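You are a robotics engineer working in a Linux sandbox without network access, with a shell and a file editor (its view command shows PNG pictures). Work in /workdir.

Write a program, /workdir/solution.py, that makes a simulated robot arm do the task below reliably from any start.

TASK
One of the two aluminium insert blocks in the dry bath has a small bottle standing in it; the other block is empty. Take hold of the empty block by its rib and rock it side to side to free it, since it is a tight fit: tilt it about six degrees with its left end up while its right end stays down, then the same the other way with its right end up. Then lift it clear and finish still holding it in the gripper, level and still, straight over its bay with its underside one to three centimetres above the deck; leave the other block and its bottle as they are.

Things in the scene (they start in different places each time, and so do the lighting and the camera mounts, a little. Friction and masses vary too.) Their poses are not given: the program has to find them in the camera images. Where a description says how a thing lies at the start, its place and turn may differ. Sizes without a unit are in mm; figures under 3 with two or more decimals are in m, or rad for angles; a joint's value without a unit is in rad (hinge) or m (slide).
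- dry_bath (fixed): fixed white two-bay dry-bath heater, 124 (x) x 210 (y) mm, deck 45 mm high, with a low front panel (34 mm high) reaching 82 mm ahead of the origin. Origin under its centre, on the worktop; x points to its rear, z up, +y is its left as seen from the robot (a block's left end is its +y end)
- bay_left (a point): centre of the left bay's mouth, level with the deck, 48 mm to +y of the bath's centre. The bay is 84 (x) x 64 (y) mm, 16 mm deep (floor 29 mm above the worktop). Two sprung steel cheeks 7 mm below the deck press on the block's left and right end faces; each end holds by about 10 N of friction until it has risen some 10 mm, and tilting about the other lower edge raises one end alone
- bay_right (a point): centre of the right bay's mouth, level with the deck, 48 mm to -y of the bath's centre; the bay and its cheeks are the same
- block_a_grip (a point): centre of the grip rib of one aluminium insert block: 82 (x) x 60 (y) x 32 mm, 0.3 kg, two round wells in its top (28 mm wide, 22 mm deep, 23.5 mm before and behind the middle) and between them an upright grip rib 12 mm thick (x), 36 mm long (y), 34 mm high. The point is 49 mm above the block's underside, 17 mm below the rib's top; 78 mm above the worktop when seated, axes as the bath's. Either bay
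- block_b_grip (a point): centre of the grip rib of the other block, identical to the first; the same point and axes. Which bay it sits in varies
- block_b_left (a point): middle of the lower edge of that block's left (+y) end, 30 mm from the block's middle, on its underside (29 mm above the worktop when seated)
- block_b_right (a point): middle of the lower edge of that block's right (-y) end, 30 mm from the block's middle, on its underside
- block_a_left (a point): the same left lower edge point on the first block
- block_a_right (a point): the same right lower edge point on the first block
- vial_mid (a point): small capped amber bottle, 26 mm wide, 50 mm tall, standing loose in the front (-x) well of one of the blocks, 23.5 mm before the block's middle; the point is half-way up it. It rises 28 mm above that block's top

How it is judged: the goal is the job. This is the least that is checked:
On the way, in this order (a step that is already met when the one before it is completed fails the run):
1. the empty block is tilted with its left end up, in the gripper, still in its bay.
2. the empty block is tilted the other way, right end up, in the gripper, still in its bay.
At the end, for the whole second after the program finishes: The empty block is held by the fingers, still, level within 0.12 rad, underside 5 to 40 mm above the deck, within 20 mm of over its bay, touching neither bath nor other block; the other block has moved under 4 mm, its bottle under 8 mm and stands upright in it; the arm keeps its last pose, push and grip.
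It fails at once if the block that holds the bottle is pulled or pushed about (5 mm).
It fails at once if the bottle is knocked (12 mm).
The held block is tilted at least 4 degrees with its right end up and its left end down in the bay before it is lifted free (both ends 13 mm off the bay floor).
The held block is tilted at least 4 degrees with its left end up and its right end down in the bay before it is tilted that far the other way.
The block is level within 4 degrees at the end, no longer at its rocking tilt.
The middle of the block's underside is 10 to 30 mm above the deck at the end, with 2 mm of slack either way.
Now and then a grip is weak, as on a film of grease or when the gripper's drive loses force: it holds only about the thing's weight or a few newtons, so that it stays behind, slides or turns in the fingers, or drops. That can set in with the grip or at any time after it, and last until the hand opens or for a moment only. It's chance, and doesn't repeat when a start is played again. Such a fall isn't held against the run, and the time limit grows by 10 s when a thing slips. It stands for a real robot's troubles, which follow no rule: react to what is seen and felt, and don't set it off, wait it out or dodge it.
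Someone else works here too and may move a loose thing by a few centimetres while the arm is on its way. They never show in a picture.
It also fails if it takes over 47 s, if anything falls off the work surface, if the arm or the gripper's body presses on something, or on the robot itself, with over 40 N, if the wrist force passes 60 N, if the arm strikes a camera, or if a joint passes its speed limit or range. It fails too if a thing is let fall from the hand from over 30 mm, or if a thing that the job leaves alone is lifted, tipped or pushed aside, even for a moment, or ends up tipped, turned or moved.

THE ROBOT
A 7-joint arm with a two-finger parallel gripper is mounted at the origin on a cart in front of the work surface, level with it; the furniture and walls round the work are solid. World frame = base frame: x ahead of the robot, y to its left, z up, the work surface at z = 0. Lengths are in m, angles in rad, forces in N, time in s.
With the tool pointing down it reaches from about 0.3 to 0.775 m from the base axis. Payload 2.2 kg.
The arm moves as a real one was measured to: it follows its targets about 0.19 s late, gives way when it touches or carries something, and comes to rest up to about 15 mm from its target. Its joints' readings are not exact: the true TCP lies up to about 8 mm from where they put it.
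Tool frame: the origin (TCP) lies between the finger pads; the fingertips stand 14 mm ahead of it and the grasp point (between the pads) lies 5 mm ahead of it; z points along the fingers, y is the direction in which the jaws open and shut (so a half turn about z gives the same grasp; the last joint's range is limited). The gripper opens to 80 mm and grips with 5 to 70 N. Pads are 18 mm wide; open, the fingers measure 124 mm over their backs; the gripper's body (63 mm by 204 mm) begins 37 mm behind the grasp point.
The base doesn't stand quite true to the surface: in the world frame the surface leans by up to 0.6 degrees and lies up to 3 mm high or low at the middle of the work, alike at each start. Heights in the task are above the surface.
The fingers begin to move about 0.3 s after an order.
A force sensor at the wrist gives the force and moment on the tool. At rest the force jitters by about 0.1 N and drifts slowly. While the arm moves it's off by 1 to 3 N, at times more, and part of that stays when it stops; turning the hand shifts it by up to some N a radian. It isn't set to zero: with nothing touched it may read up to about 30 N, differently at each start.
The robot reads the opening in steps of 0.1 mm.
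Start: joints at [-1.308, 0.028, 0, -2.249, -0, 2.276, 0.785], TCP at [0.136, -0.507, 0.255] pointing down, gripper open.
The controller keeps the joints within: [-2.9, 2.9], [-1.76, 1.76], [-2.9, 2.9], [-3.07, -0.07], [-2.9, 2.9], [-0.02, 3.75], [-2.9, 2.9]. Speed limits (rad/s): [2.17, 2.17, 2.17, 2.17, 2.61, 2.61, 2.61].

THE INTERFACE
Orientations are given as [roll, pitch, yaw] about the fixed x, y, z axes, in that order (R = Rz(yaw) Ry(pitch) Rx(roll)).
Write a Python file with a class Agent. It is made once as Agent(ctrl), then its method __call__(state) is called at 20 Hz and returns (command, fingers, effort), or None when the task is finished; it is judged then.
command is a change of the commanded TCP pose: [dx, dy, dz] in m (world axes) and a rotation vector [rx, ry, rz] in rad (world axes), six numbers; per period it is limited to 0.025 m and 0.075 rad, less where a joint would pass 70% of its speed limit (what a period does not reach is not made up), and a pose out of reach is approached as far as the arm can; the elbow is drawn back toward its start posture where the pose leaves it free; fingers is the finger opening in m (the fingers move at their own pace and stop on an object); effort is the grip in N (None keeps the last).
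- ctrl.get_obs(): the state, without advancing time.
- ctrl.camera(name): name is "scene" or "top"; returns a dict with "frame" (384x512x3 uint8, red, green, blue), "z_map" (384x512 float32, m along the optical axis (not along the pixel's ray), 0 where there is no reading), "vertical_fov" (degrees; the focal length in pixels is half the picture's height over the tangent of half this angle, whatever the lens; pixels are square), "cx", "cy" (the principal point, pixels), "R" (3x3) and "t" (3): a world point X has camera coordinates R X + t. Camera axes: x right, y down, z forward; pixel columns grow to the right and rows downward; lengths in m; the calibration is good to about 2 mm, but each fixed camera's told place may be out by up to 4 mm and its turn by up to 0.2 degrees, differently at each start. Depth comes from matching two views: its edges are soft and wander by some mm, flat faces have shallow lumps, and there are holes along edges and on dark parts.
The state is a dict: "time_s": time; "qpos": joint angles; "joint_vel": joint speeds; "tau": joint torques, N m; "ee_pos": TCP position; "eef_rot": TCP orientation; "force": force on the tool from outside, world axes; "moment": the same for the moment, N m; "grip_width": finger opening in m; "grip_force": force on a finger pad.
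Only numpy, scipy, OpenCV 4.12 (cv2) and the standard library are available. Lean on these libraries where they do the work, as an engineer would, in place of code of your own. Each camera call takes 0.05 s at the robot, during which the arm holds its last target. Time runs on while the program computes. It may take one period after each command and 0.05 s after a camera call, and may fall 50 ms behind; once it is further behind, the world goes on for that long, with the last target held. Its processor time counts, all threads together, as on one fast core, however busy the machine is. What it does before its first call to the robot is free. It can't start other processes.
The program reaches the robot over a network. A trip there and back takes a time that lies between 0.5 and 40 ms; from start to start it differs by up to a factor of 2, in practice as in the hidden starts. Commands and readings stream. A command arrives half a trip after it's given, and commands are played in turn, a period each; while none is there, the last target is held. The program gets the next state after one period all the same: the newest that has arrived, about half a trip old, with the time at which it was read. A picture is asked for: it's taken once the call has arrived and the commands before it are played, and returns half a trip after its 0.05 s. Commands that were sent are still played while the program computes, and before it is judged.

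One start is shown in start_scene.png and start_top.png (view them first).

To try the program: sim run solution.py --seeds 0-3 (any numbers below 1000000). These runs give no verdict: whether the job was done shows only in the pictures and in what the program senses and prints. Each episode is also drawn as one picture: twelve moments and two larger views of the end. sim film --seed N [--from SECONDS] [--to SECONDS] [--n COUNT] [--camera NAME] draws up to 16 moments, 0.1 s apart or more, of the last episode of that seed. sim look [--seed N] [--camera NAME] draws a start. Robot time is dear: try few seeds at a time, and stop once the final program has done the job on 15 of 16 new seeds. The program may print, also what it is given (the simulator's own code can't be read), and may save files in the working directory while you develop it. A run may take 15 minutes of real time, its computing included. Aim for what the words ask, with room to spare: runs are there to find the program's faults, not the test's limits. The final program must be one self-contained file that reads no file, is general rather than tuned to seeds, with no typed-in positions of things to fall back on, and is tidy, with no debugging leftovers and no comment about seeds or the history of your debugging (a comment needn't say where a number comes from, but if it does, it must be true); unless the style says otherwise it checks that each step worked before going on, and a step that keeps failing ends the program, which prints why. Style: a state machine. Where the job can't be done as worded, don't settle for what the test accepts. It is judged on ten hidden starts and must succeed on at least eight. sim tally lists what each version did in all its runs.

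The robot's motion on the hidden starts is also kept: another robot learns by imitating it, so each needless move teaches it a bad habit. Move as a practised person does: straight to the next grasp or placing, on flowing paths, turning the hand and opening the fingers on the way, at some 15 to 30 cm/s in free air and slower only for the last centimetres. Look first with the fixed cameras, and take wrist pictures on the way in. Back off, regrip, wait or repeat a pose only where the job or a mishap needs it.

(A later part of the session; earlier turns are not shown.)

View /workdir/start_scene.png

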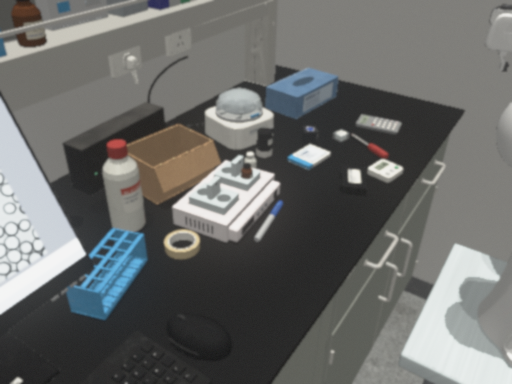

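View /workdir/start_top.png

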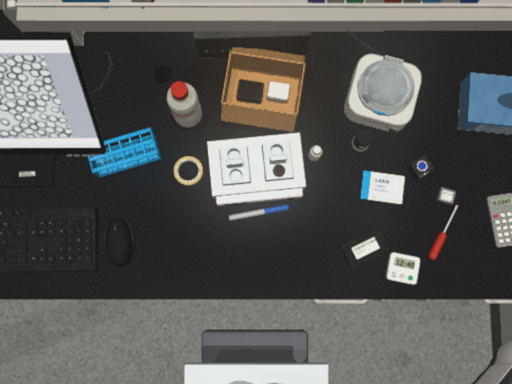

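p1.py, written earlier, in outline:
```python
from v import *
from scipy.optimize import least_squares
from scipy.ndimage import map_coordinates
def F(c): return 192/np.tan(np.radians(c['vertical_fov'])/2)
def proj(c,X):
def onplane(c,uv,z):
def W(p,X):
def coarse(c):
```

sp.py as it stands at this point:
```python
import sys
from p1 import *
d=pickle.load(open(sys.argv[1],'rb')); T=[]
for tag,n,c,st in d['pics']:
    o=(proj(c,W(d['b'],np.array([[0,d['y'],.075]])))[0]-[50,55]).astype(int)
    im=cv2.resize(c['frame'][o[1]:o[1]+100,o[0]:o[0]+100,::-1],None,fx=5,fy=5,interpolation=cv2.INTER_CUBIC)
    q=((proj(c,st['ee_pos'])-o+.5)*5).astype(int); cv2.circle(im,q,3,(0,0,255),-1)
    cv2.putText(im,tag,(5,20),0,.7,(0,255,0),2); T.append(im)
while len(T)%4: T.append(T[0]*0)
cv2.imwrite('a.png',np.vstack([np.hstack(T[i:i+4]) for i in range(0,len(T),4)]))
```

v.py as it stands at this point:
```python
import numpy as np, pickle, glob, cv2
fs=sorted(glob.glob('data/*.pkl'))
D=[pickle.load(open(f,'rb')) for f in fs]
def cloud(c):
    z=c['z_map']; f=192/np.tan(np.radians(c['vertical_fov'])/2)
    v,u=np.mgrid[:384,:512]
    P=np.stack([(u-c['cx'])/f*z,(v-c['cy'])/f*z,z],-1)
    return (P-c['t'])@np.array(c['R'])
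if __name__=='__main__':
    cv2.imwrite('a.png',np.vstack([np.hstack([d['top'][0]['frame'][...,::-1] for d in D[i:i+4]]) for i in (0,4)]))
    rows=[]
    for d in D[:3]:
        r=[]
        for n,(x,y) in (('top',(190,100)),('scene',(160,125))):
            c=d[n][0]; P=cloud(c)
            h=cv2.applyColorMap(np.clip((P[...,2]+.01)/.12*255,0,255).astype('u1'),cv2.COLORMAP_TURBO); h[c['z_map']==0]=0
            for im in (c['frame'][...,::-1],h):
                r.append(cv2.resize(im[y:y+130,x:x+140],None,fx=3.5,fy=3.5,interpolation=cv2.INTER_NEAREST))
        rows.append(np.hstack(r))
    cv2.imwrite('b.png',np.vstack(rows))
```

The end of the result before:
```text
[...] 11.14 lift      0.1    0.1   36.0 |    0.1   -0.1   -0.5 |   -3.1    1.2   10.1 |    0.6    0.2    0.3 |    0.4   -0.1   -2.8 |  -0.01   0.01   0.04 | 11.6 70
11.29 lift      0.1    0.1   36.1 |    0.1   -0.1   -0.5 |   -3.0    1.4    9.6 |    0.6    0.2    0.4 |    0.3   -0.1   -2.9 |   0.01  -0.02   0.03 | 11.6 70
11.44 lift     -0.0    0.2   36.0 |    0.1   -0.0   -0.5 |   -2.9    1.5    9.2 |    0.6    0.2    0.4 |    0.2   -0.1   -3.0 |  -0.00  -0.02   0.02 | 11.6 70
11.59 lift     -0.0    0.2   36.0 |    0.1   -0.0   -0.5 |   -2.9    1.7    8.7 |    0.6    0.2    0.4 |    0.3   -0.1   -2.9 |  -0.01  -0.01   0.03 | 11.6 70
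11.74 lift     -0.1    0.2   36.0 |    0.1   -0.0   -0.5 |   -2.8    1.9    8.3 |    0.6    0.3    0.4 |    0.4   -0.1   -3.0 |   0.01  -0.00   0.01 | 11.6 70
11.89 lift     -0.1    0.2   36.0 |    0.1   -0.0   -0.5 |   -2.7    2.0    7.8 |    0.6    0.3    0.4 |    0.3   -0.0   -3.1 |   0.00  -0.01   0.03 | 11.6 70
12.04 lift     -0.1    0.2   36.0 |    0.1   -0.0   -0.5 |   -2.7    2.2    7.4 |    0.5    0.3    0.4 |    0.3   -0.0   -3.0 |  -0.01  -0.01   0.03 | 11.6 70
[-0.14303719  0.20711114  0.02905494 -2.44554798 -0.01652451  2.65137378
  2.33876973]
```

```bash
cd /workdir; cat > sp.py <<'E'
import sys
from p1 import *
RW=[]
for f in sys.argv[1:]:
  d=pickle.load(open(f,'rb')); T=[]
  for tag,n,c,st in d['pics']:
    if n=='top': continue
    o=(proj(c,W(d['b'],np.array([[0,d['y'],.07]])))[0]-[35,32]).astype(int)
    im=cv2.resize(c['frame'][o[1]:o[1]+70,o[0]:o[0]+70,::-1],None,fx=4.5,fy=4.5,interpolation=cv2.INTER_CUBIC)
    cv2.putText(im,tag,(5,20),0,.7,(0,255,0),2); T.append(im)
  RW.append(np.hstack([T[i] for i in (0,1,3,4,5,7)]))
cv2.imwrite('a.png',np.vstack(RW))
E
python sp.py log/ex2*
```

View /workdir/a.png

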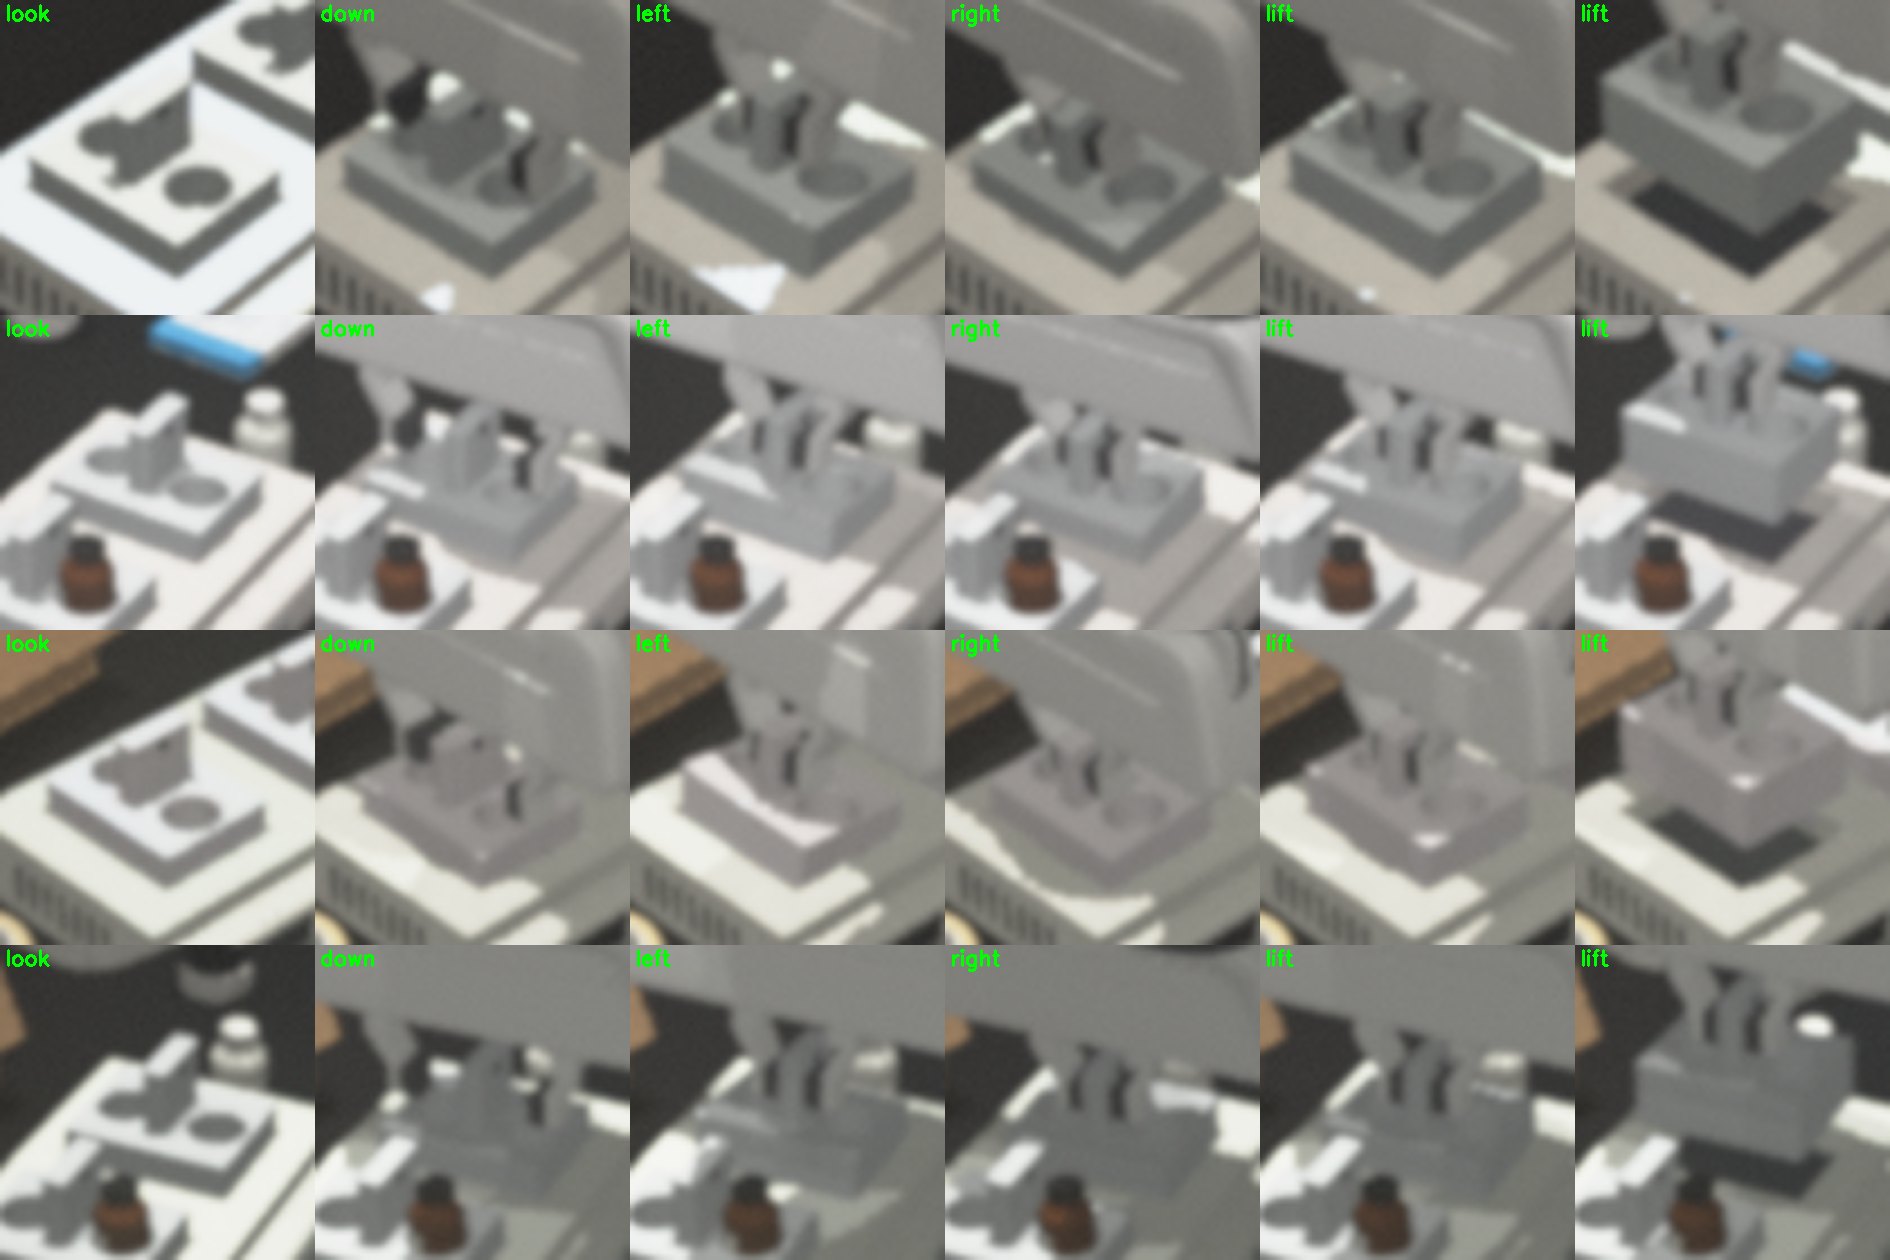

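```bash
cd /workdir; cat > sp2.py <<'E'
import sys
from p1 import *
RW=[]
for f in sys.argv[1:]:
  d=pickle.load(open(f,'rb')); T=[];U=[]
  pics=[p for p in d['pics'] if p[1]=='scene']; 
  for tag,n,c,st in [pics[i] for i in (1,2,3,4,7)]:
    o=(proj(c,W(d['b'],np.array([[0,d['y'],.07]])))[0]-[35,32]).astype(int); sl=np.s_[o[1]:o[1]+70,o[0]:o[0]+70]
    fr=c['frame'][sl][...,::-1].astype(float); m=np.median(fr[30:45,25:45],(0,1))
    im=cv2.resize(np.clip((fr-m)*6+128,0,255).astype('u1'),None,fx=4.5,fy=4.5,interpolation=cv2.INTER_CUBIC)
    cv2.putText(im,tag,(5,20),0,.7,(0,255,0),2); T.append(im)
    dz=(pics[2][2]['z_map']-c['z_map'])[sl]
    h=cv2.applyColorMap(np.clip(dz/.02*128+128,0,255).astype('u1'),cv2.COLORMAP_TURBO); h[c['z_map'][sl]==0]=0
    U.append(cv2.resize(h,None,fx=4.5,fy=4.5,interpolation=cv2.INTER_NEAREST))
  RW+=[np.hstack(T),np.hstack(U)]
cv2.imwrite('a.png',np.vstack(RW))
E
python sp2.py log/ex2_48* log/ex2_54*
python - <<'E'
from v import *
for d in D[:3]:
  for n in('scene','top'):
    a,b=[d[n][i]['z_map'][150:230,190:270] for i in (0,1)]; m=(a>0)&(b>0); dz=np.where(m,a-b,0)
    print(n,dz[m].std(), cv2.blur(dz,(9,9)).std(), (d[n][0]['frame'].astype(float)-d[n][1]['frame'])[150:230,190:270].std()/1.41)
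E
```

View /workdir/a.png

```text
scene 0.0055767493 0.0032546236 0.7543680539715483
top 0.005259163 0.0022430888 1.6805821453091048
scene 0.0049167126 0.0027903388 0.840517171889806
top 0.0055197706 0.0030124055 1.4654707602510468
scene 0.0062346365 0.0035543174 1.0101645716514227
top 0.006013893 0.0036683257 1.1345422213081644
```

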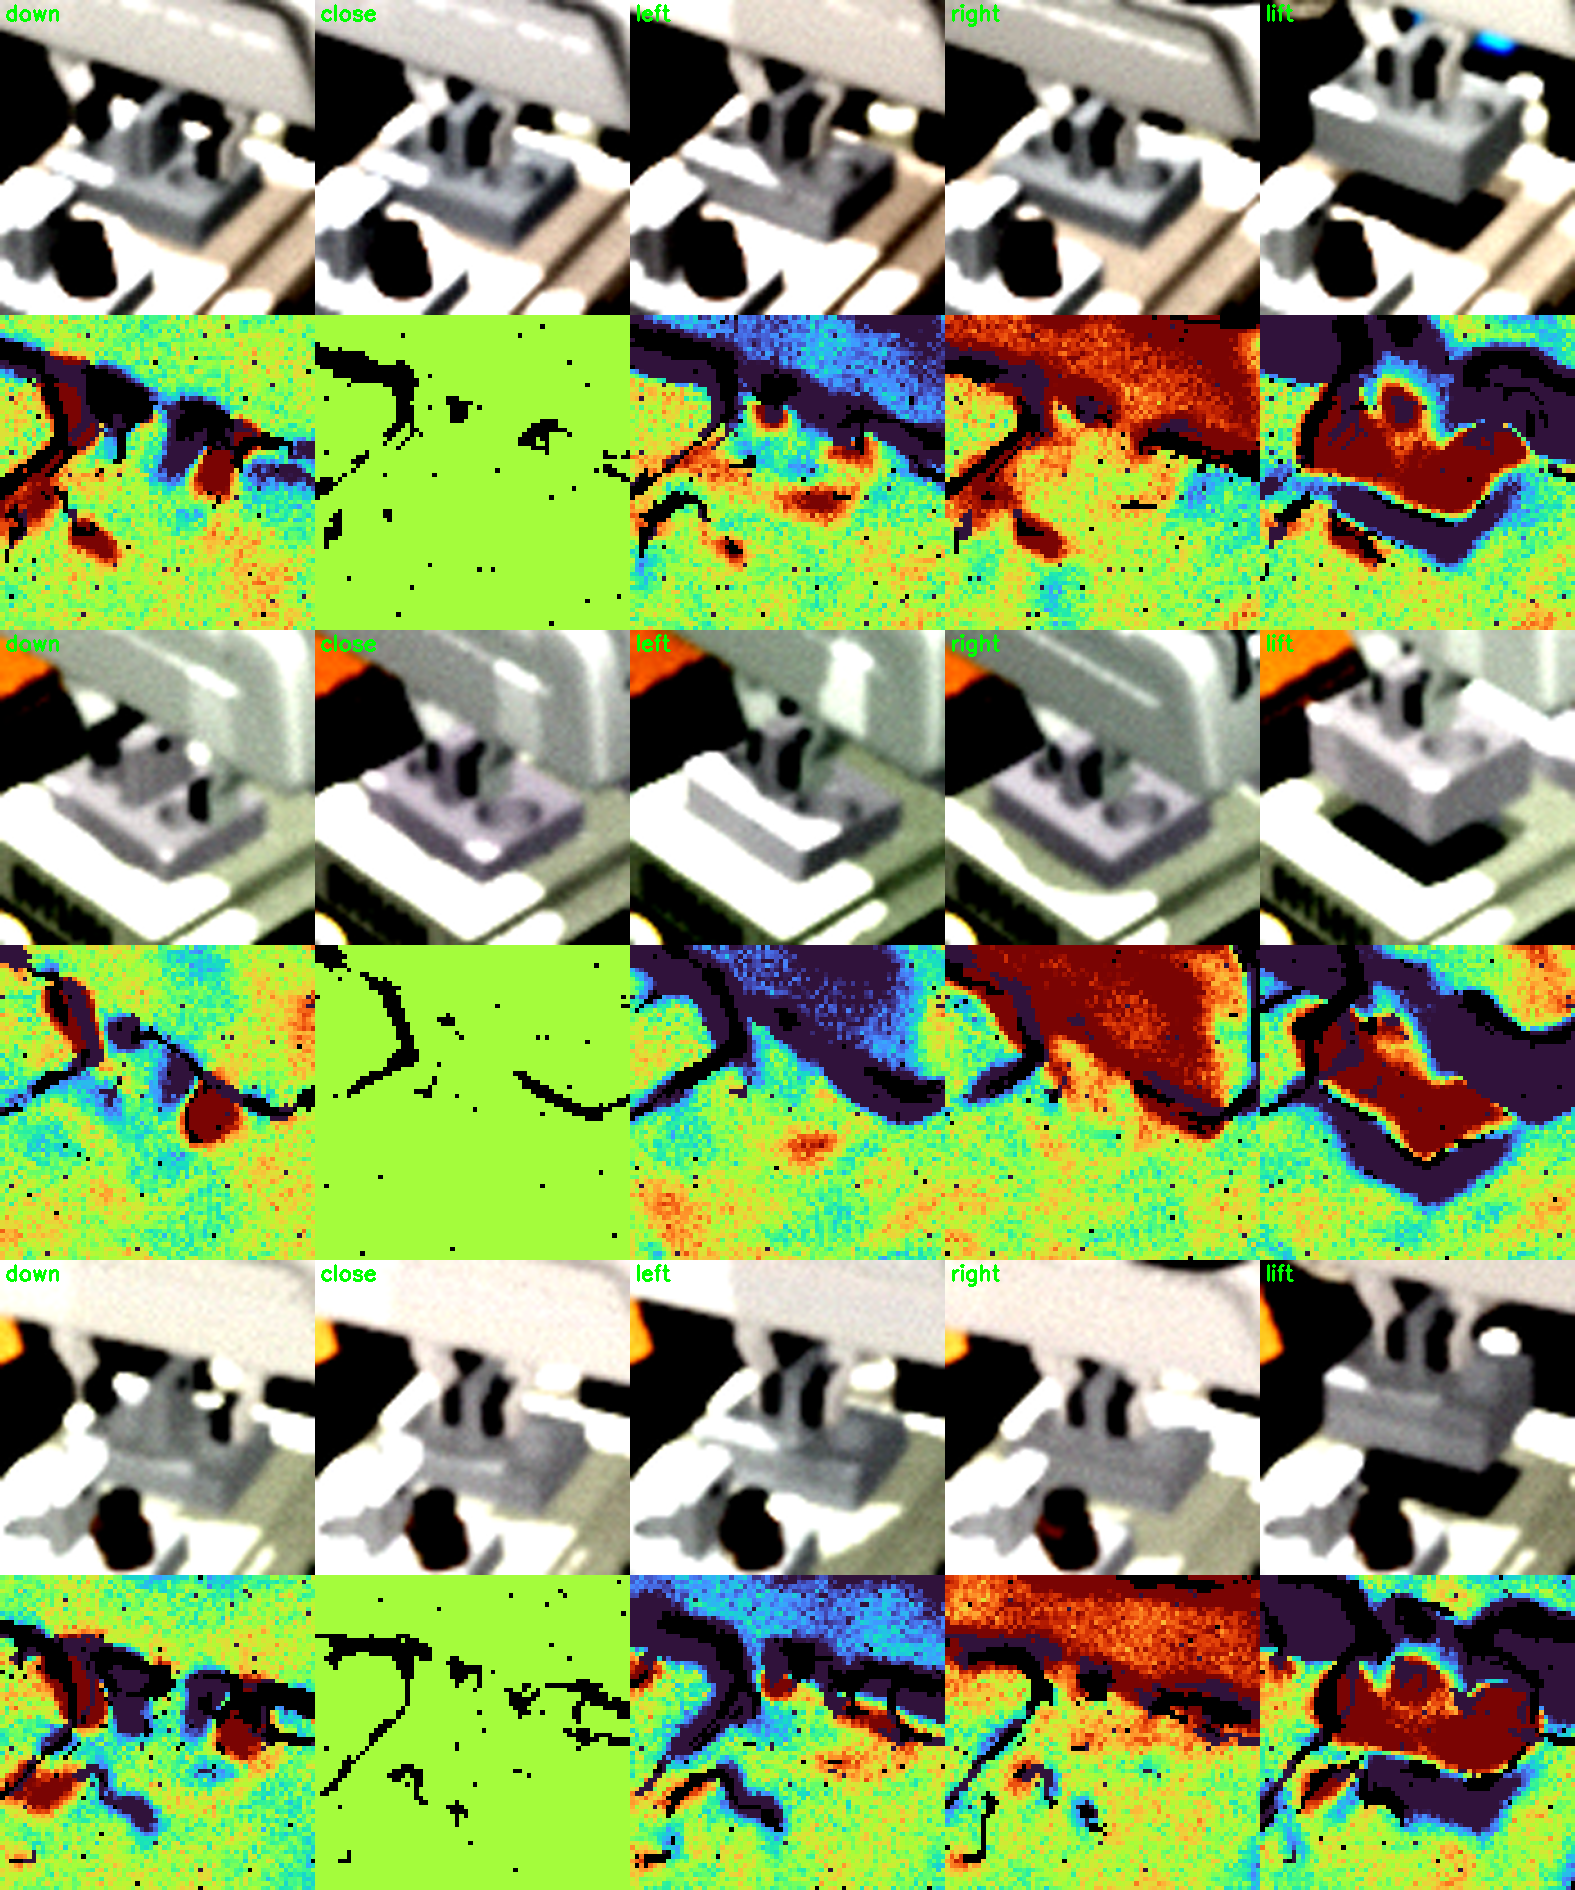

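```bash
cd /workdir; cat > tr.py <<'E'
import sys,time,glob
from p1 import *
from scipy.spatial.transform import Rotation as Rot
def seg(*pts,step=4):
    P=[];T=[]
    for a,b in zip(pts,pts[1:]):
        a=np.array(a,float);b=np.array(b,float);L=np.linalg.norm(b-a);n=max(1,round(L/step))
        P+=[a+(b-a)*(i+.5)/n for i in range(n)];T+=[(b-a)/L]*n
    return np.hstack([np.array(P)*1e-3,T])
ring=lambda x,a0,a1:seg(*[(x+14*np.cos(a),14*np.sin(a),32) for a in np.radians(np.arange(a0,a1+1,20))])
BLOCK=np.vstack([seg((41,0,32),(41,30,32),(-41,30,32),(-41,-30,32),(-25,-30,32)),seg((41,30,0),(-41,30,0),(-41,-30,0)),
   *[seg((x,y,0),(x,y,32),step=3) for x,y in((41,30),(-41,30),(-41,-30))],
   seg((6,18,56),(6,18,32),(-6,18,32),(-6,18,56),step=3),ring(-23.5,60,240)])
BATH=np.vstack([seg((62,105,45),(62,-105,45),(-62,-105,45),(-62,105,45),(62,105,45),(62,105,0),(-62,105,0),(-62,105,45))])
class Edges:
    def __init__(s,c,ctr,r=80):
        s.c=c; s.o=(proj(c,ctr)-r).astype(int)
        im=cv2.getRectSubPix(c['frame'],(2*r+1,2*r+1),tuple(map(float,s.o+r))).astype('f4')
        im=cv2.GaussianBlur(cv2.resize(im,None,fx=3,fy=3,interpolation=cv2.INTER_CUBIC),(0,0),SIG)
        gx=cv2.Sobel(im,-1,1,0,scale=3/8); gy=cv2.Sobel(im,-1,0,1,scale=3/8)
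        S=np.dstack([(gx*gx).mean(2),(gx*gy).mean(2),(gy*gy).mean(2)])
        s.S=S/(cv2.dilate(S[...,0]+S[...,2],cv2.getStructuringElement(cv2.MORPH_ELLIPSE,(K,K)))+EPS)[...,None]
    def score(s,X,T,shift=0):
        u=proj(s.c,X); t=proj(s.c,X+T*1e-3)-u; t/=np.linalg.norm(t,axis=-1,keepdims=True)
        q=((u+shift-s.o)*3+1).astype('f4'); S=cv2.remap(s.S,q,None,cv2.INTER_LINEAR)
        return (S[...,0]*t[...,1]**2-2*S[...,1]*t[...,0]*t[...,1]+S[...,2]*t[...,0]**2)**PW
SIG=1.5;K=9;EPS=.3;PW=3
def grid(*a): return np.stack(np.meshgrid(*a,indexing='ij'),-1).reshape(-1,len(a))
def place(G,bay):
    R=Rot.from_euler('x',G[:,2:3]).as_matrix()
    X=BLOCK[:,:3]@R.transpose(0,2,1)+np.c_[0*G[:,0],G[:,0]+bay,G[:,1]+.029][:,None]; T=BLOCK[:,3:]@R.transpose(0,2,1)
    low=X[...,2]<.045; X[...,2]=np.maximum(X[...,2],.045)
    return X,T,~low|(BLOCK[:,5]==0)
def WT(b,T): return W([0,0,b[2]],T)
def register(c,b):
    E=Edges(c,W(b,np.array([0,0,.045]))); X=[BATH[:,:3]];T=[BATH[:,3:]]
    for y in(-.048,.048):
        x,t,v=place(np.zeros((1,3)),y); X.append(x[v]);T.append(t[v])
    X=W(b,np.vstack(X))[None];T=WT(b,np.vstack(T))[None]; sh=np.zeros(2)
    for g in(np.arange(-7,7.1,.7),np.arange(-.7,.71,.1)):
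        G=grid(g,g)+sh; sc=E.score(X,T,G[:,None]).mean(1); sh=G[sc.argmax()]
    return sh,sc.max()
if __name__=='__main__':
  RW=[]
  for f in sorted(glob.glob('log/ex*')):
    d=pickle.load(open(f,'rb')); b=d['b']; pics=[p for p in d['pics'] if p[1]=='scene']
    sh,q=register(pics[0][2],b); print(f,sh,q); z=[p for p in pics if p[0]=='close'][0][3]; R0=Rot.from_euler('xyz',z['eef_rot']); B=Rot.from_euler('z',b[2]); row=[]
    for tag,n,c,st in pics:
        c=dict(c,cx=c['cx']+sh[0],cy=c['cy']+sh[1]); t0=time.time()
        E=Edges(c,W(b,np.array([0,d['y'],.07])),45)
        def sc(G):
            X,T,v=place(G,d['y']); return (E.score(W(b,X),WT(b,T))*v).sum(1)/v.sum(1)
        G=grid([-.002,0,.002],np.arange(0,.05,.001),np.radians(np.arange(-10,10.1,1.5))); G=G[G[:,1]>.03*abs(G[:,2])-.001]
        s=sc(G); g=G[s.argmax()]; far=(abs(G[:,1]-g[1])>.003)|(abs(G[:,2]-g[2])>.07); s2=s[far].max()
        G=g+grid(np.arange(-3,4)*.0005,np.arange(-3,4)*.0004,np.radians(np.arange(-4,5)*.4)); s=sc(G); g=G[s.argmax()]
        r=B.inv()*Rot.from_euler('xyz',st['eef_rot'])*R0.inv()*B; p=B.inv().apply(st['ee_pos']-z['ee_pos'])+r.apply([0,0,-.055])+[0,0,.055]
        if tag in('look','hover','down'): r=Rot.identity();p=p*0
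        print('  %-6s vis y %5.1f z %5.1f roll %5.1f  s %.2f/%.2f | kin %5.1f %5.1f %5.1f %5.1f  %.0f ms'%(tag,g[0]*1e3,g[1]*1e3,np.degrees(g[2]),s.max(),s2,*p*1e3,r.as_rotvec(degrees=True)[0],(time.time()-t0)*1e3))
        im=np.repeat((np.clip(E.S[...,0]+E.S[...,2],0,1)**3*255).astype('u1')[...,None],3,2)
        for u in proj(c,W(b,place(g[None],d['y'])[0][0])): cv2.circle(im,((u-E.o)*3+1).round().astype(int),1,(0,0,255),-1)
        row.append(im)
    RW.append(np.hstack(row[:8]))
  cv2.imwrite('a.png',np.vstack(RW))
E
python tr.py
```

View /workdir/a.png

```text
log/ex2_460_107.pkl [-2.5 -0.6] 0.43770798569642233
  look   vis y   0.5 z  -0.8 roll   1.3  s 0.48/0.37 | kin  -0.0  -0.0   0.0   0.0  354 ms
  down   vis y   1.0 z  -0.4 roll   2.1  s 0.45/0.30 | kin  -0.0  -0.0   0.0   0.0  96 ms
  close  vis y   0.5 z  -0.2 roll   2.1  s 0.42/0.32 | kin  -0.0   0.0   0.0   0.0  96 ms
  left   vis y   1.0 z   2.2 roll   7.7  s 0.40/0.31 | kin   0.2   1.3   2.6   6.1  95 ms
  right  vis y   1.5 z  -1.2 roll   0.9  s 0.40/0.31 | kin  -0.1  -1.0   2.5  -6.0  95 ms
  lift   vis y   1.0 z   4.6 roll   2.1  s 0.40/0.35 | kin  -0.2  -0.1   4.9  -0.6  95 ms
  lift   vis y   3.5 z  34.0 roll   0.6  s 0.43/0.29 | kin   3.1   2.4  31.7   0.4  96 ms
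  lift   vis y  -3.0 z  35.0 roll   0.8  s 0.41/0.27 | kin  -1.1  -0.8  37.3   0.0  96 ms
log/ex2_486_-7.pkl [-1.4 -0.2] 0.4021620585665969
  look   vis y  -0.5 z  -0.4 roll   0.5  s 0.39/0.32 | kin  -0.0  -0.0   0.0   0.0  96 ms
  down   vis y  -1.0 z  -0.8 roll   1.3  s 0.26/0.19 | kin   0.0  -0.0   0.0   0.0  99 ms
  close  vis y  -1.0 z  -0.4 roll   0.5  s 0.27/0.20 | kin   0.0   0.0   0.0   0.0  95 ms
  left   vis y  -0.5 z   3.0 roll   5.4  s 0.27/0.24 | kin   0.4   0.9   2.9   6.0  92 ms
  right  vis y   1.0 z   1.4 roll  -1.8  s 0.31/0.27 | kin   0.4  -0.6   2.8  -6.0  94 ms
  lift   vis y   0.0 z   3.6 roll   1.3  s 0.26/0.23 | kin   0.2  -0.1   4.0  -0.2  95 ms
  lift   vis y   0.0 z  10.8 roll  -9.3  s 0.22/0.22 | kin   6.6  -0.7  32.6  -0.1  95 ms
  lift   vis y   0.0 z  38.0 roll  -0.6  s 0.34/0.29 | kin  -0.1  -0.3  37.0   0.0  92 ms
log/ex2_542_4.pkl [-2.1 -1.1] 0.45487380799583577
  look   vis y   1.0 z  -0.4 roll   1.3  s 0.45/0.38 | kin  -0.0  -0.0   0.0   0.0  89 ms
  down   vis y   1.5 z   0.2 roll   2.0  s 0.30/0.23 | kin  -0.0  -0.0  -0.0   0.0  88 ms
  close  vis y   1.5 z   1.0 roll   3.1  s 0.29/0.25 | kin   0.0  -0.0   0.0  -0.0  87 ms
  left   vis y   1.0 z   2.8 roll   6.9  s 0.35/0.25 | kin   0.1   1.4   2.2   6.1  86 ms
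  right  vis y   2.0 z   3.0 roll  -1.0  s 0.31/0.27 | kin   0.2  -1.1   2.5  -6.0  88 ms
  lift   vis y   1.0 z   5.4 roll   3.4  s 0.30/0.25 | kin   0.0  -0.1   5.4  -0.5  87 ms
  lift   vis y  -0.5 z  29.4 roll   1.6  s 0.31/0.26 | kin   0.4   1.3  30.6   0.1  85 ms
  lift   vis y  -2.5 z  35.6 roll   1.2  s 0.33/0.24 | kin  -1.0  -0.4  37.3   0.0  86 ms
log/ex2_543_15.pkl [1.7 1.9] 0.4211435331557982
  look   vis y  -0.5 z  -0.4 roll   0.5  s 0.39/0.35 | kin  -0.0  -0.0   0.0   0.0  88 ms
  down   vis y   1.5 z   9.8 roll   3.4  s 0.14/0.14 | kin   0.0  -0.0   0.0   0.0  87 ms
  close  vis y   1.0 z   0.2 roll   5.1  s 0.19/0.16 | kin   0.0  -0.0   0.0  -0.0  89 ms
  left   vis y   1.0 z   2.6 roll   7.7  s 0.20/0.18 | kin  -0.1   0.9   3.3   6.0  92 ms
  right  vis y   3.5 z  13.6 roll   1.7  s 0.17/0.16 | kin   0.8  -0.5   2.7  -6.1  93 ms
  lift   vis y   0.5 z  13.0 roll   3.9  s 0.15/0.14 | kin   0.7  -0.0   3.1  -0.3  91 ms
  lift   vis y   1.0 z   9.0 roll  -7.4  s 0.22/0.20 | kin   4.6  -1.0  31.6  -0.2  88 ms
  lift   vis y  -1.0 z  36.4 roll  -1.1  s 0.26/0.25 | kin  -0.3   0.0  35.9   0.0  86 ms
log/ex_547_-13.pkl [1.2 3.5] 0.4131797360085417
  look   vis y   0.5 z  -0.4 roll   0.5  s 0.47/0.34 | kin  -0.0  -0.0   0.0   0.0  119 ms
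  hover  vis y   1.0 z  -0.4 roll   1.7  s 0.48/0.35 | kin  -0.0  -0.0   0.0   0.0  102 ms
  down   vis y   1.0 z  -0.8 roll   2.1  s 0.44/0.32 | kin   0.0  -0.0   0.0   0.0  102 ms
  close  vis y   1.0 z  -0.4 roll   1.7  s 0.45/0.36 | kin   0.0  -0.0   0.0  -0.0  89 ms
  left   vis y   1.5 z   3.6 roll   7.6  s 0.49/0.41 | kin   0.1   1.2   3.4   6.4  93 ms
  back   vis y   1.0 z   0.0 roll   1.7  s 0.46/0.36 | kin   0.0  -0.4   0.1  -0.2  92 ms
  right  vis y   1.0 z   1.2 roll  -2.8  s 0.40/0.34 | kin   0.2  -1.4   2.9  -6.3  92 ms
  lift   vis y  -0.5 z  36.0 roll   1.6  s 0.35/0.30 | kin  -0.7  -0.7  37.1   0.1  93 ms
```

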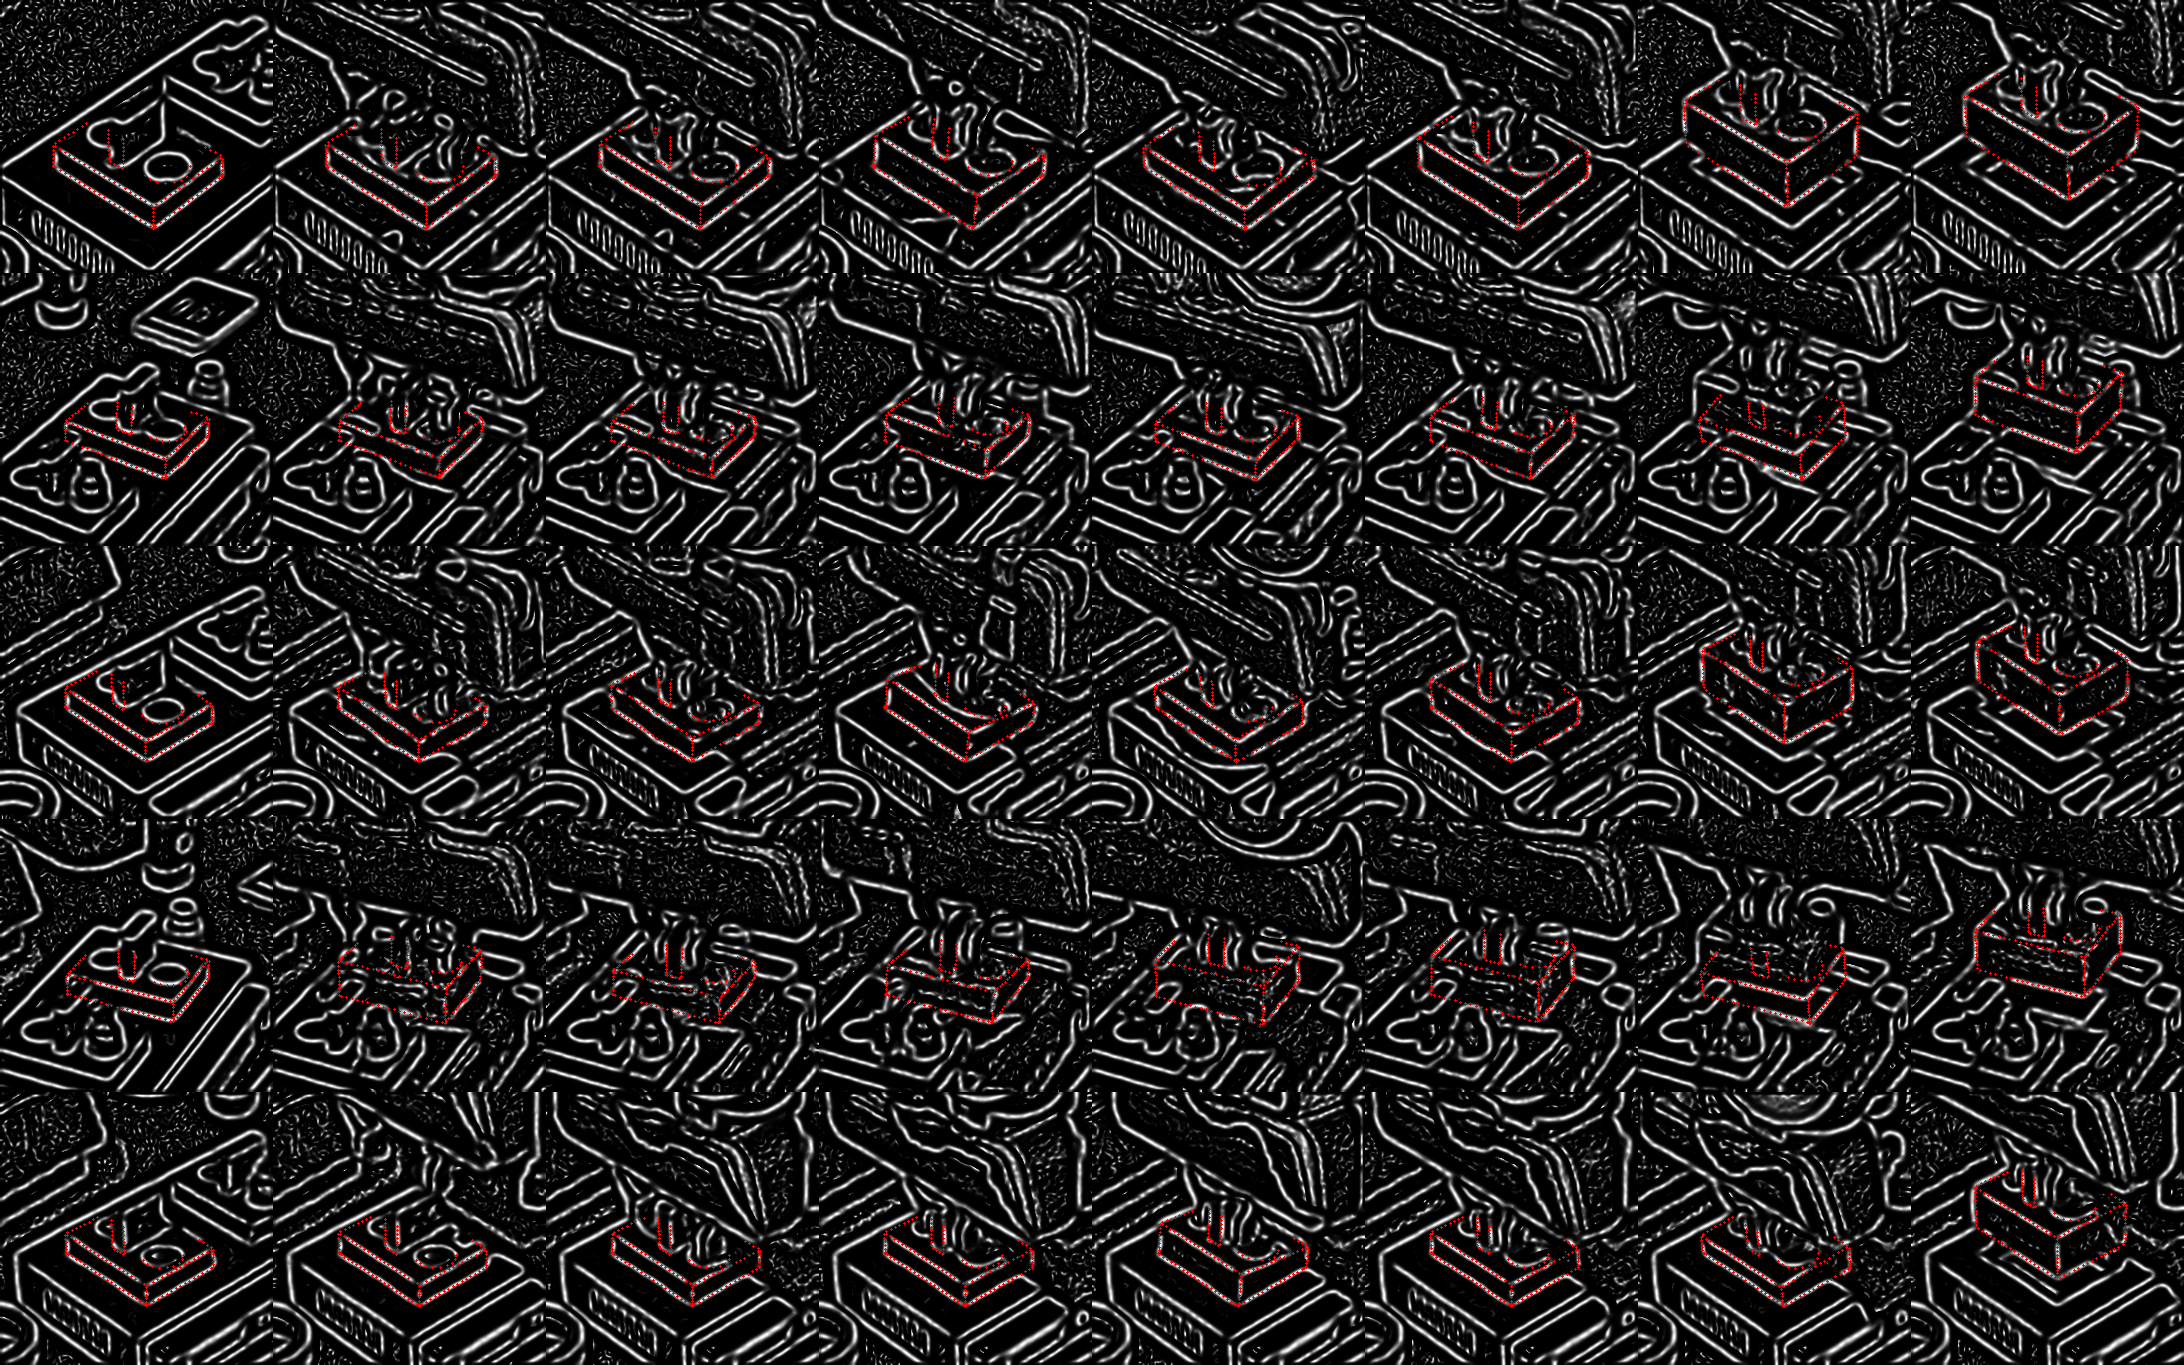

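```bash
cd /workdir; python - <<'E'
s=open('tr.py').read()
s=s.replace(".astype('f4')\n        im=cv2.Gauss",".astype('f4'); im=(im/128)**GAM*128/GAM\n        im=cv2.Gauss")
s=s.replace("SIG=1.5","GAM=float(sys.argv[1]) if len(sys.argv)>1 else 2.2;SIG=1.5")
s=s.replace("X[...,2]=np.maximum(X[...,2],.045)","X=X+(np.maximum(.045-X[...,2],0)/R[:,None,2,2])[...,None]*R[:,None,:,2]; T[:,BOT,2]*=~low[:,BOT]")
s=s.replace("BATH=","BOT=BLOCK[:,2]==0\nBATH=")
s=s.replace("[-.002,0,.002],np.arange(0,.05,.001)","np.arange(-2,3)*.001,np.arange(0,.042,.0007)")
open('tr.py','w').write(s)
E
python tr.py 2.2 > o1; python tr.py 1 >o2; paste <(cut -c1-90 o1) <(cut -c10-62 o2); python tr.py 2.2 >/dev/null; sim film --seed 5 --from 5.7 --to 9.3 --n 4; sim film --seed 5 --camera side
```

```text
log/ex2_460_107.pkl [-2.3 -0.8] 0.4630263390898127	60_107.pkl [-2.5 -0.6] 0.43770798569642233
  look   vis y   2.0 z   0.3 roll   1.6  s 0.42/0.36 | kin  -0.0  -0.0   0.0   0.0  696 ms	vis y   1.0 z  -1.2 roll   2.1  s 0.47/0.40 | kin  -0
  down   vis y   3.0 z  -0.1 roll   3.6  s 0.38/0.30 | kin  -0.0  -0.0   0.0   0.0  177 ms	vis y   1.5 z  -0.1 roll   2.4  s 0.43/0.34 | kin  -0
  close  vis y   3.0 z   0.3 roll   3.6  s 0.36/0.31 | kin  -0.0   0.0   0.0   0.0  176 ms	vis y   1.5 z  -0.5 roll   3.2  s 0.41/0.34 | kin  -0
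  left   vis y   0.0 z   2.4 roll   6.2  s 0.33/0.27 | kin   0.2   1.3   2.6   6.1  177 ms	vis y   2.5 z   3.5 roll   8.4  s 0.36/0.32 | kin   0
  right  vis y   2.5 z  -0.5 roll   0.6  s 0.36/0.29 | kin  -0.1  -1.0   2.5  -6.0  170 ms	vis y   1.0 z  -0.4 roll  -0.6  s 0.40/0.33 | kin  -0
  lift   vis y   2.5 z   6.4 roll   1.6  s 0.36/0.29 | kin  -0.2  -0.1   4.9  -0.6  176 ms	vis y   1.5 z   5.7 roll   1.6  s 0.39/0.36 | kin  -0
  lift   vis y   3.5 z  34.0 roll   0.2  s 0.43/0.29 | kin   3.1   2.4  31.7   0.4  176 ms	vis y   3.5 z  34.0 roll   0.6  s 0.43/0.32 | kin   3
  lift   vis y  -3.0 z  35.3 roll   0.1  s 0.43/0.28 | kin  -1.1  -0.8  37.3   0.0  173 ms	vis y  -3.0 z  35.0 roll   0.8  s 0.41/0.29 | kin  -1
log/ex2_486_-7.pkl [-1.4 -0.4] 0.44811580738502954	86_-7.pkl [-1.4 -0.2] 0.4021620585665969
  look   vis y   0.5 z   0.4 roll   0.5  s 0.36/0.30 | kin  -0.0  -0.0   0.0   0.0  168 ms	vis y  -0.5 z  -0.4 roll   0.5  s 0.39/0.35 | kin  -0
  down   vis y  -0.5 z  -0.8 roll   1.3  s 0.23/0.18 | kin   0.0  -0.0   0.0   0.0  180 ms	vis y  -1.0 z  -0.8 roll   1.3  s 0.26/0.20 | kin   0
  close  vis y  -0.5 z  -0.8 roll   1.3  s 0.24/0.18 | kin   0.0   0.0   0.0   0.0  170 ms	vis y  -1.0 z  -0.4 roll   0.5  s 0.27/0.21 | kin   0
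  left   vis y   1.5 z   3.5 roll   6.5  s 0.24/0.20 | kin   0.4   0.9   2.9   6.0  171 ms	vis y   0.5 z   3.5 roll   5.7  s 0.26/0.23 | kin   0
  right  vis y   1.0 z   1.0 roll  -2.1  s 0.30/0.26 | kin   0.4  -0.6   2.8  -6.0  172 ms	vis y   0.0 z   1.7 roll  -3.6  s 0.31/0.28 | kin   0
  lift   vis y   1.0 z   2.9 roll   2.7  s 0.24/0.23 | kin   0.2  -0.1   4.0  -0.2  170 ms	vis y   0.0 z   3.8 roll   1.3  s 0.25/0.24 | kin   0
  lift   vis y   3.5 z  37.6 roll  -1.4  s 0.20/0.17 | kin   6.6  -0.7  32.6  -0.1  177 ms	vis y  -1.5 z  10.9 roll -10.4  s 0.22/0.22 | kin   6
  lift   vis y  -1.0 z  36.8 roll   0.1  s 0.34/0.28 | kin  -0.1  -0.3  37.0   0.0  172 ms	vis y   0.0 z  37.8 roll  -0.2  s 0.34/0.30 | kin  -0
log/ex2_542_4.pkl [-1.9 -1.3] 0.4634675636606283	42_4.pkl [-2.1 -1.1] 0.45487380799583577
  look   vis y   2.5 z   1.0 roll   1.7  s 0.43/0.34 | kin  -0.0  -0.0   0.0   0.0  185 ms	vis y   1.0 z  -0.5 roll   1.3  s 0.45/0.42 | kin  -0
  down   vis y   3.5 z   0.3 roll   3.6  s 0.29/0.22 | kin  -0.0  -0.0  -0.0   0.0  172 ms	vis y   2.0 z   0.3 roll   2.4  s 0.29/0.26 | kin  -0
  close  vis y   3.0 z   1.0 roll   3.6  s 0.27/0.22 | kin   0.0  -0.0   0.0  -0.0  176 ms	vis y   2.0 z   1.4 roll   3.1  s 0.29/0.26 | kin   0
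  left   vis y  -1.0 z   1.3 roll   5.8  s 0.27/0.25 | kin   0.1   1.4   2.2   6.1  173 ms	vis y   2.5 z   3.4 roll   8.1  s 0.35/0.27 | kin   0
  right  vis y   2.0 z   1.7 roll  -0.6  s 0.32/0.29 | kin   0.2  -1.1   2.5  -6.0  173 ms	vis y   1.0 z   2.8 roll  -1.8  s 0.32/0.29 | kin   0
  lift   vis y   2.5 z   4.5 roll   4.7  s 0.25/0.22 | kin   0.0  -0.1   5.4  -0.5  172 ms	vis y   1.0 z   5.7 roll   3.1  s 0.28/0.24 | kin   0
  lift   vis y  -0.5 z  29.8 roll   0.5  s 0.32/0.27 | kin   0.4   1.3  30.6   0.1  172 ms	vis y  -1.0 z  29.4 roll   0.9  s 0.31/0.27 | kin   0
  lift   vis y  -2.5 z  35.7 roll   0.8  s 0.34/0.22 | kin  -1.0  -0.4  37.3   0.0  172 ms	vis y  -2.5 z  35.7 roll   1.2  s 0.33/0.25 | kin  -1
log/ex2_543_15.pkl [1.7 1.7] 0.46653080914375966	43_15.pkl [1.7 1.9] 0.4211435331557982
  look   vis y   1.0 z   0.3 roll   1.3  s 0.38/0.33 | kin  -0.0  -0.0   0.0   0.0  314 ms	vis y  -0.5 z  -0.5 roll   0.6  s 0.39/0.36 | kin  -0
  down   vis y   1.5 z   9.8 roll   3.5  s 0.14/0.13 | kin   0.0  -0.0   0.0   0.0  176 ms	vis y   1.0 z   0.0 roll   0.9  s 0.15/0.14 | kin   0
  close  vis y   1.0 z   0.2 roll   4.3  s 0.18/0.15 | kin   0.0  -0.0   0.0  -0.0  177 ms	vis y   1.0 z   0.6 roll   4.3  s 0.19/0.16 | kin   0
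  left   vis y   3.0 z   2.7 roll   9.2  s 0.18/0.17 | kin  -0.1   0.9   3.3   6.0  177 ms	vis y   2.0 z   3.1 roll   8.0  s 0.19/0.18 | kin  -0
  right  vis y  -1.0 z   3.5 roll  -4.8  s 0.17/0.17 | kin   0.8  -0.5   2.7  -6.1  175 ms	vis y   1.5 z  14.3 roll  -0.6  s 0.17/0.16 | kin   0
  lift   vis y   1.0 z  11.2 roll   5.0  s 0.15/0.15 | kin   0.7  -0.0   3.1  -0.3  180 ms	vis y   0.0 z  12.9 roll   3.1  s 0.15/0.15 | kin   0
  lift   vis y   2.5 z   8.0 roll  -5.1  s 0.18/0.16 | kin   4.6  -1.0  31.6  -0.2  170 ms	vis y  -0.5 z   8.8 roll  -8.5  s 0.22/0.20 | kin   4
  lift   vis y  -1.0 z  35.7 roll  -0.3  s 0.26/0.25 | kin  -0.3   0.0  35.9   0.0  179 ms	vis y  -1.5 z  36.4 roll  -1.8  s 0.26/0.25 | kin  -0
log/ex_547_-13.pkl [1.1 3.5] 0.42840204753839883	7_-13.pkl [1.2 3.5] 0.4131797360085417
  look   vis y   1.0 z  -0.1 roll   1.3  s 0.48/0.40 | kin  -0.0  -0.0   0.0   0.0  187 ms	vis y   0.5 z  -0.4 roll   0.5  s 0.47/0.36 | kin  -0
  hover  vis y   1.5 z   0.3 roll   2.0  s 0.48/0.40 | kin  -0.0  -0.0   0.0   0.0  178 ms	vis y   1.0 z  -0.1 roll   1.3  s 0.48/0.38 | kin  -0
  down   vis y   1.5 z   0.2 roll   2.1  s 0.43/0.36 | kin   0.0  -0.0   0.0   0.0  175 ms	vis y   1.5 z  -0.5 roll   2.1  s 0.43/0.36 | kin   0
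  close  vis y   2.0 z  -0.5 roll   3.2  s 0.46/0.41 | kin   0.0  -0.0   0.0  -0.0  172 ms	vis y   1.5 z  -0.1 roll   2.1  s 0.45/0.40 | kin   0
  left   vis y   2.5 z   3.5 roll   8.8  s 0.49/0.38 | kin   0.1   1.2   3.4   6.4  172 ms	vis y   2.5 z   3.5 roll   8.8  s 0.47/0.41 | kin   0
  back   vis y   1.5 z   0.2 roll   2.1  s 0.46/0.40 | kin   0.0  -0.4   0.1  -0.2  174 ms	vis y   1.5 z  -0.1 roll   2.1  s 0.45/0.40 | kin   0
  right  vis y  -0.5 z   4.7 roll  -7.1  s 0.43/0.40 | kin   0.2  -1.4   2.9  -6.3  173 ms	vis y  -1.0 z   4.3 roll  -7.8  s 0.40/0.38 | kin   0
  lift   vis y  -1.0 z  37.5 roll  -0.3  s 0.40/0.33 | kin  -0.7  -0.7  37.1   0.1  175 ms	vis y  -0.5 z  36.0 roll   1.6  s 0.35/0.32 | kin  -0
picture: /workdir/pics/part_0_5.png
refused: cameras: scene, top
```

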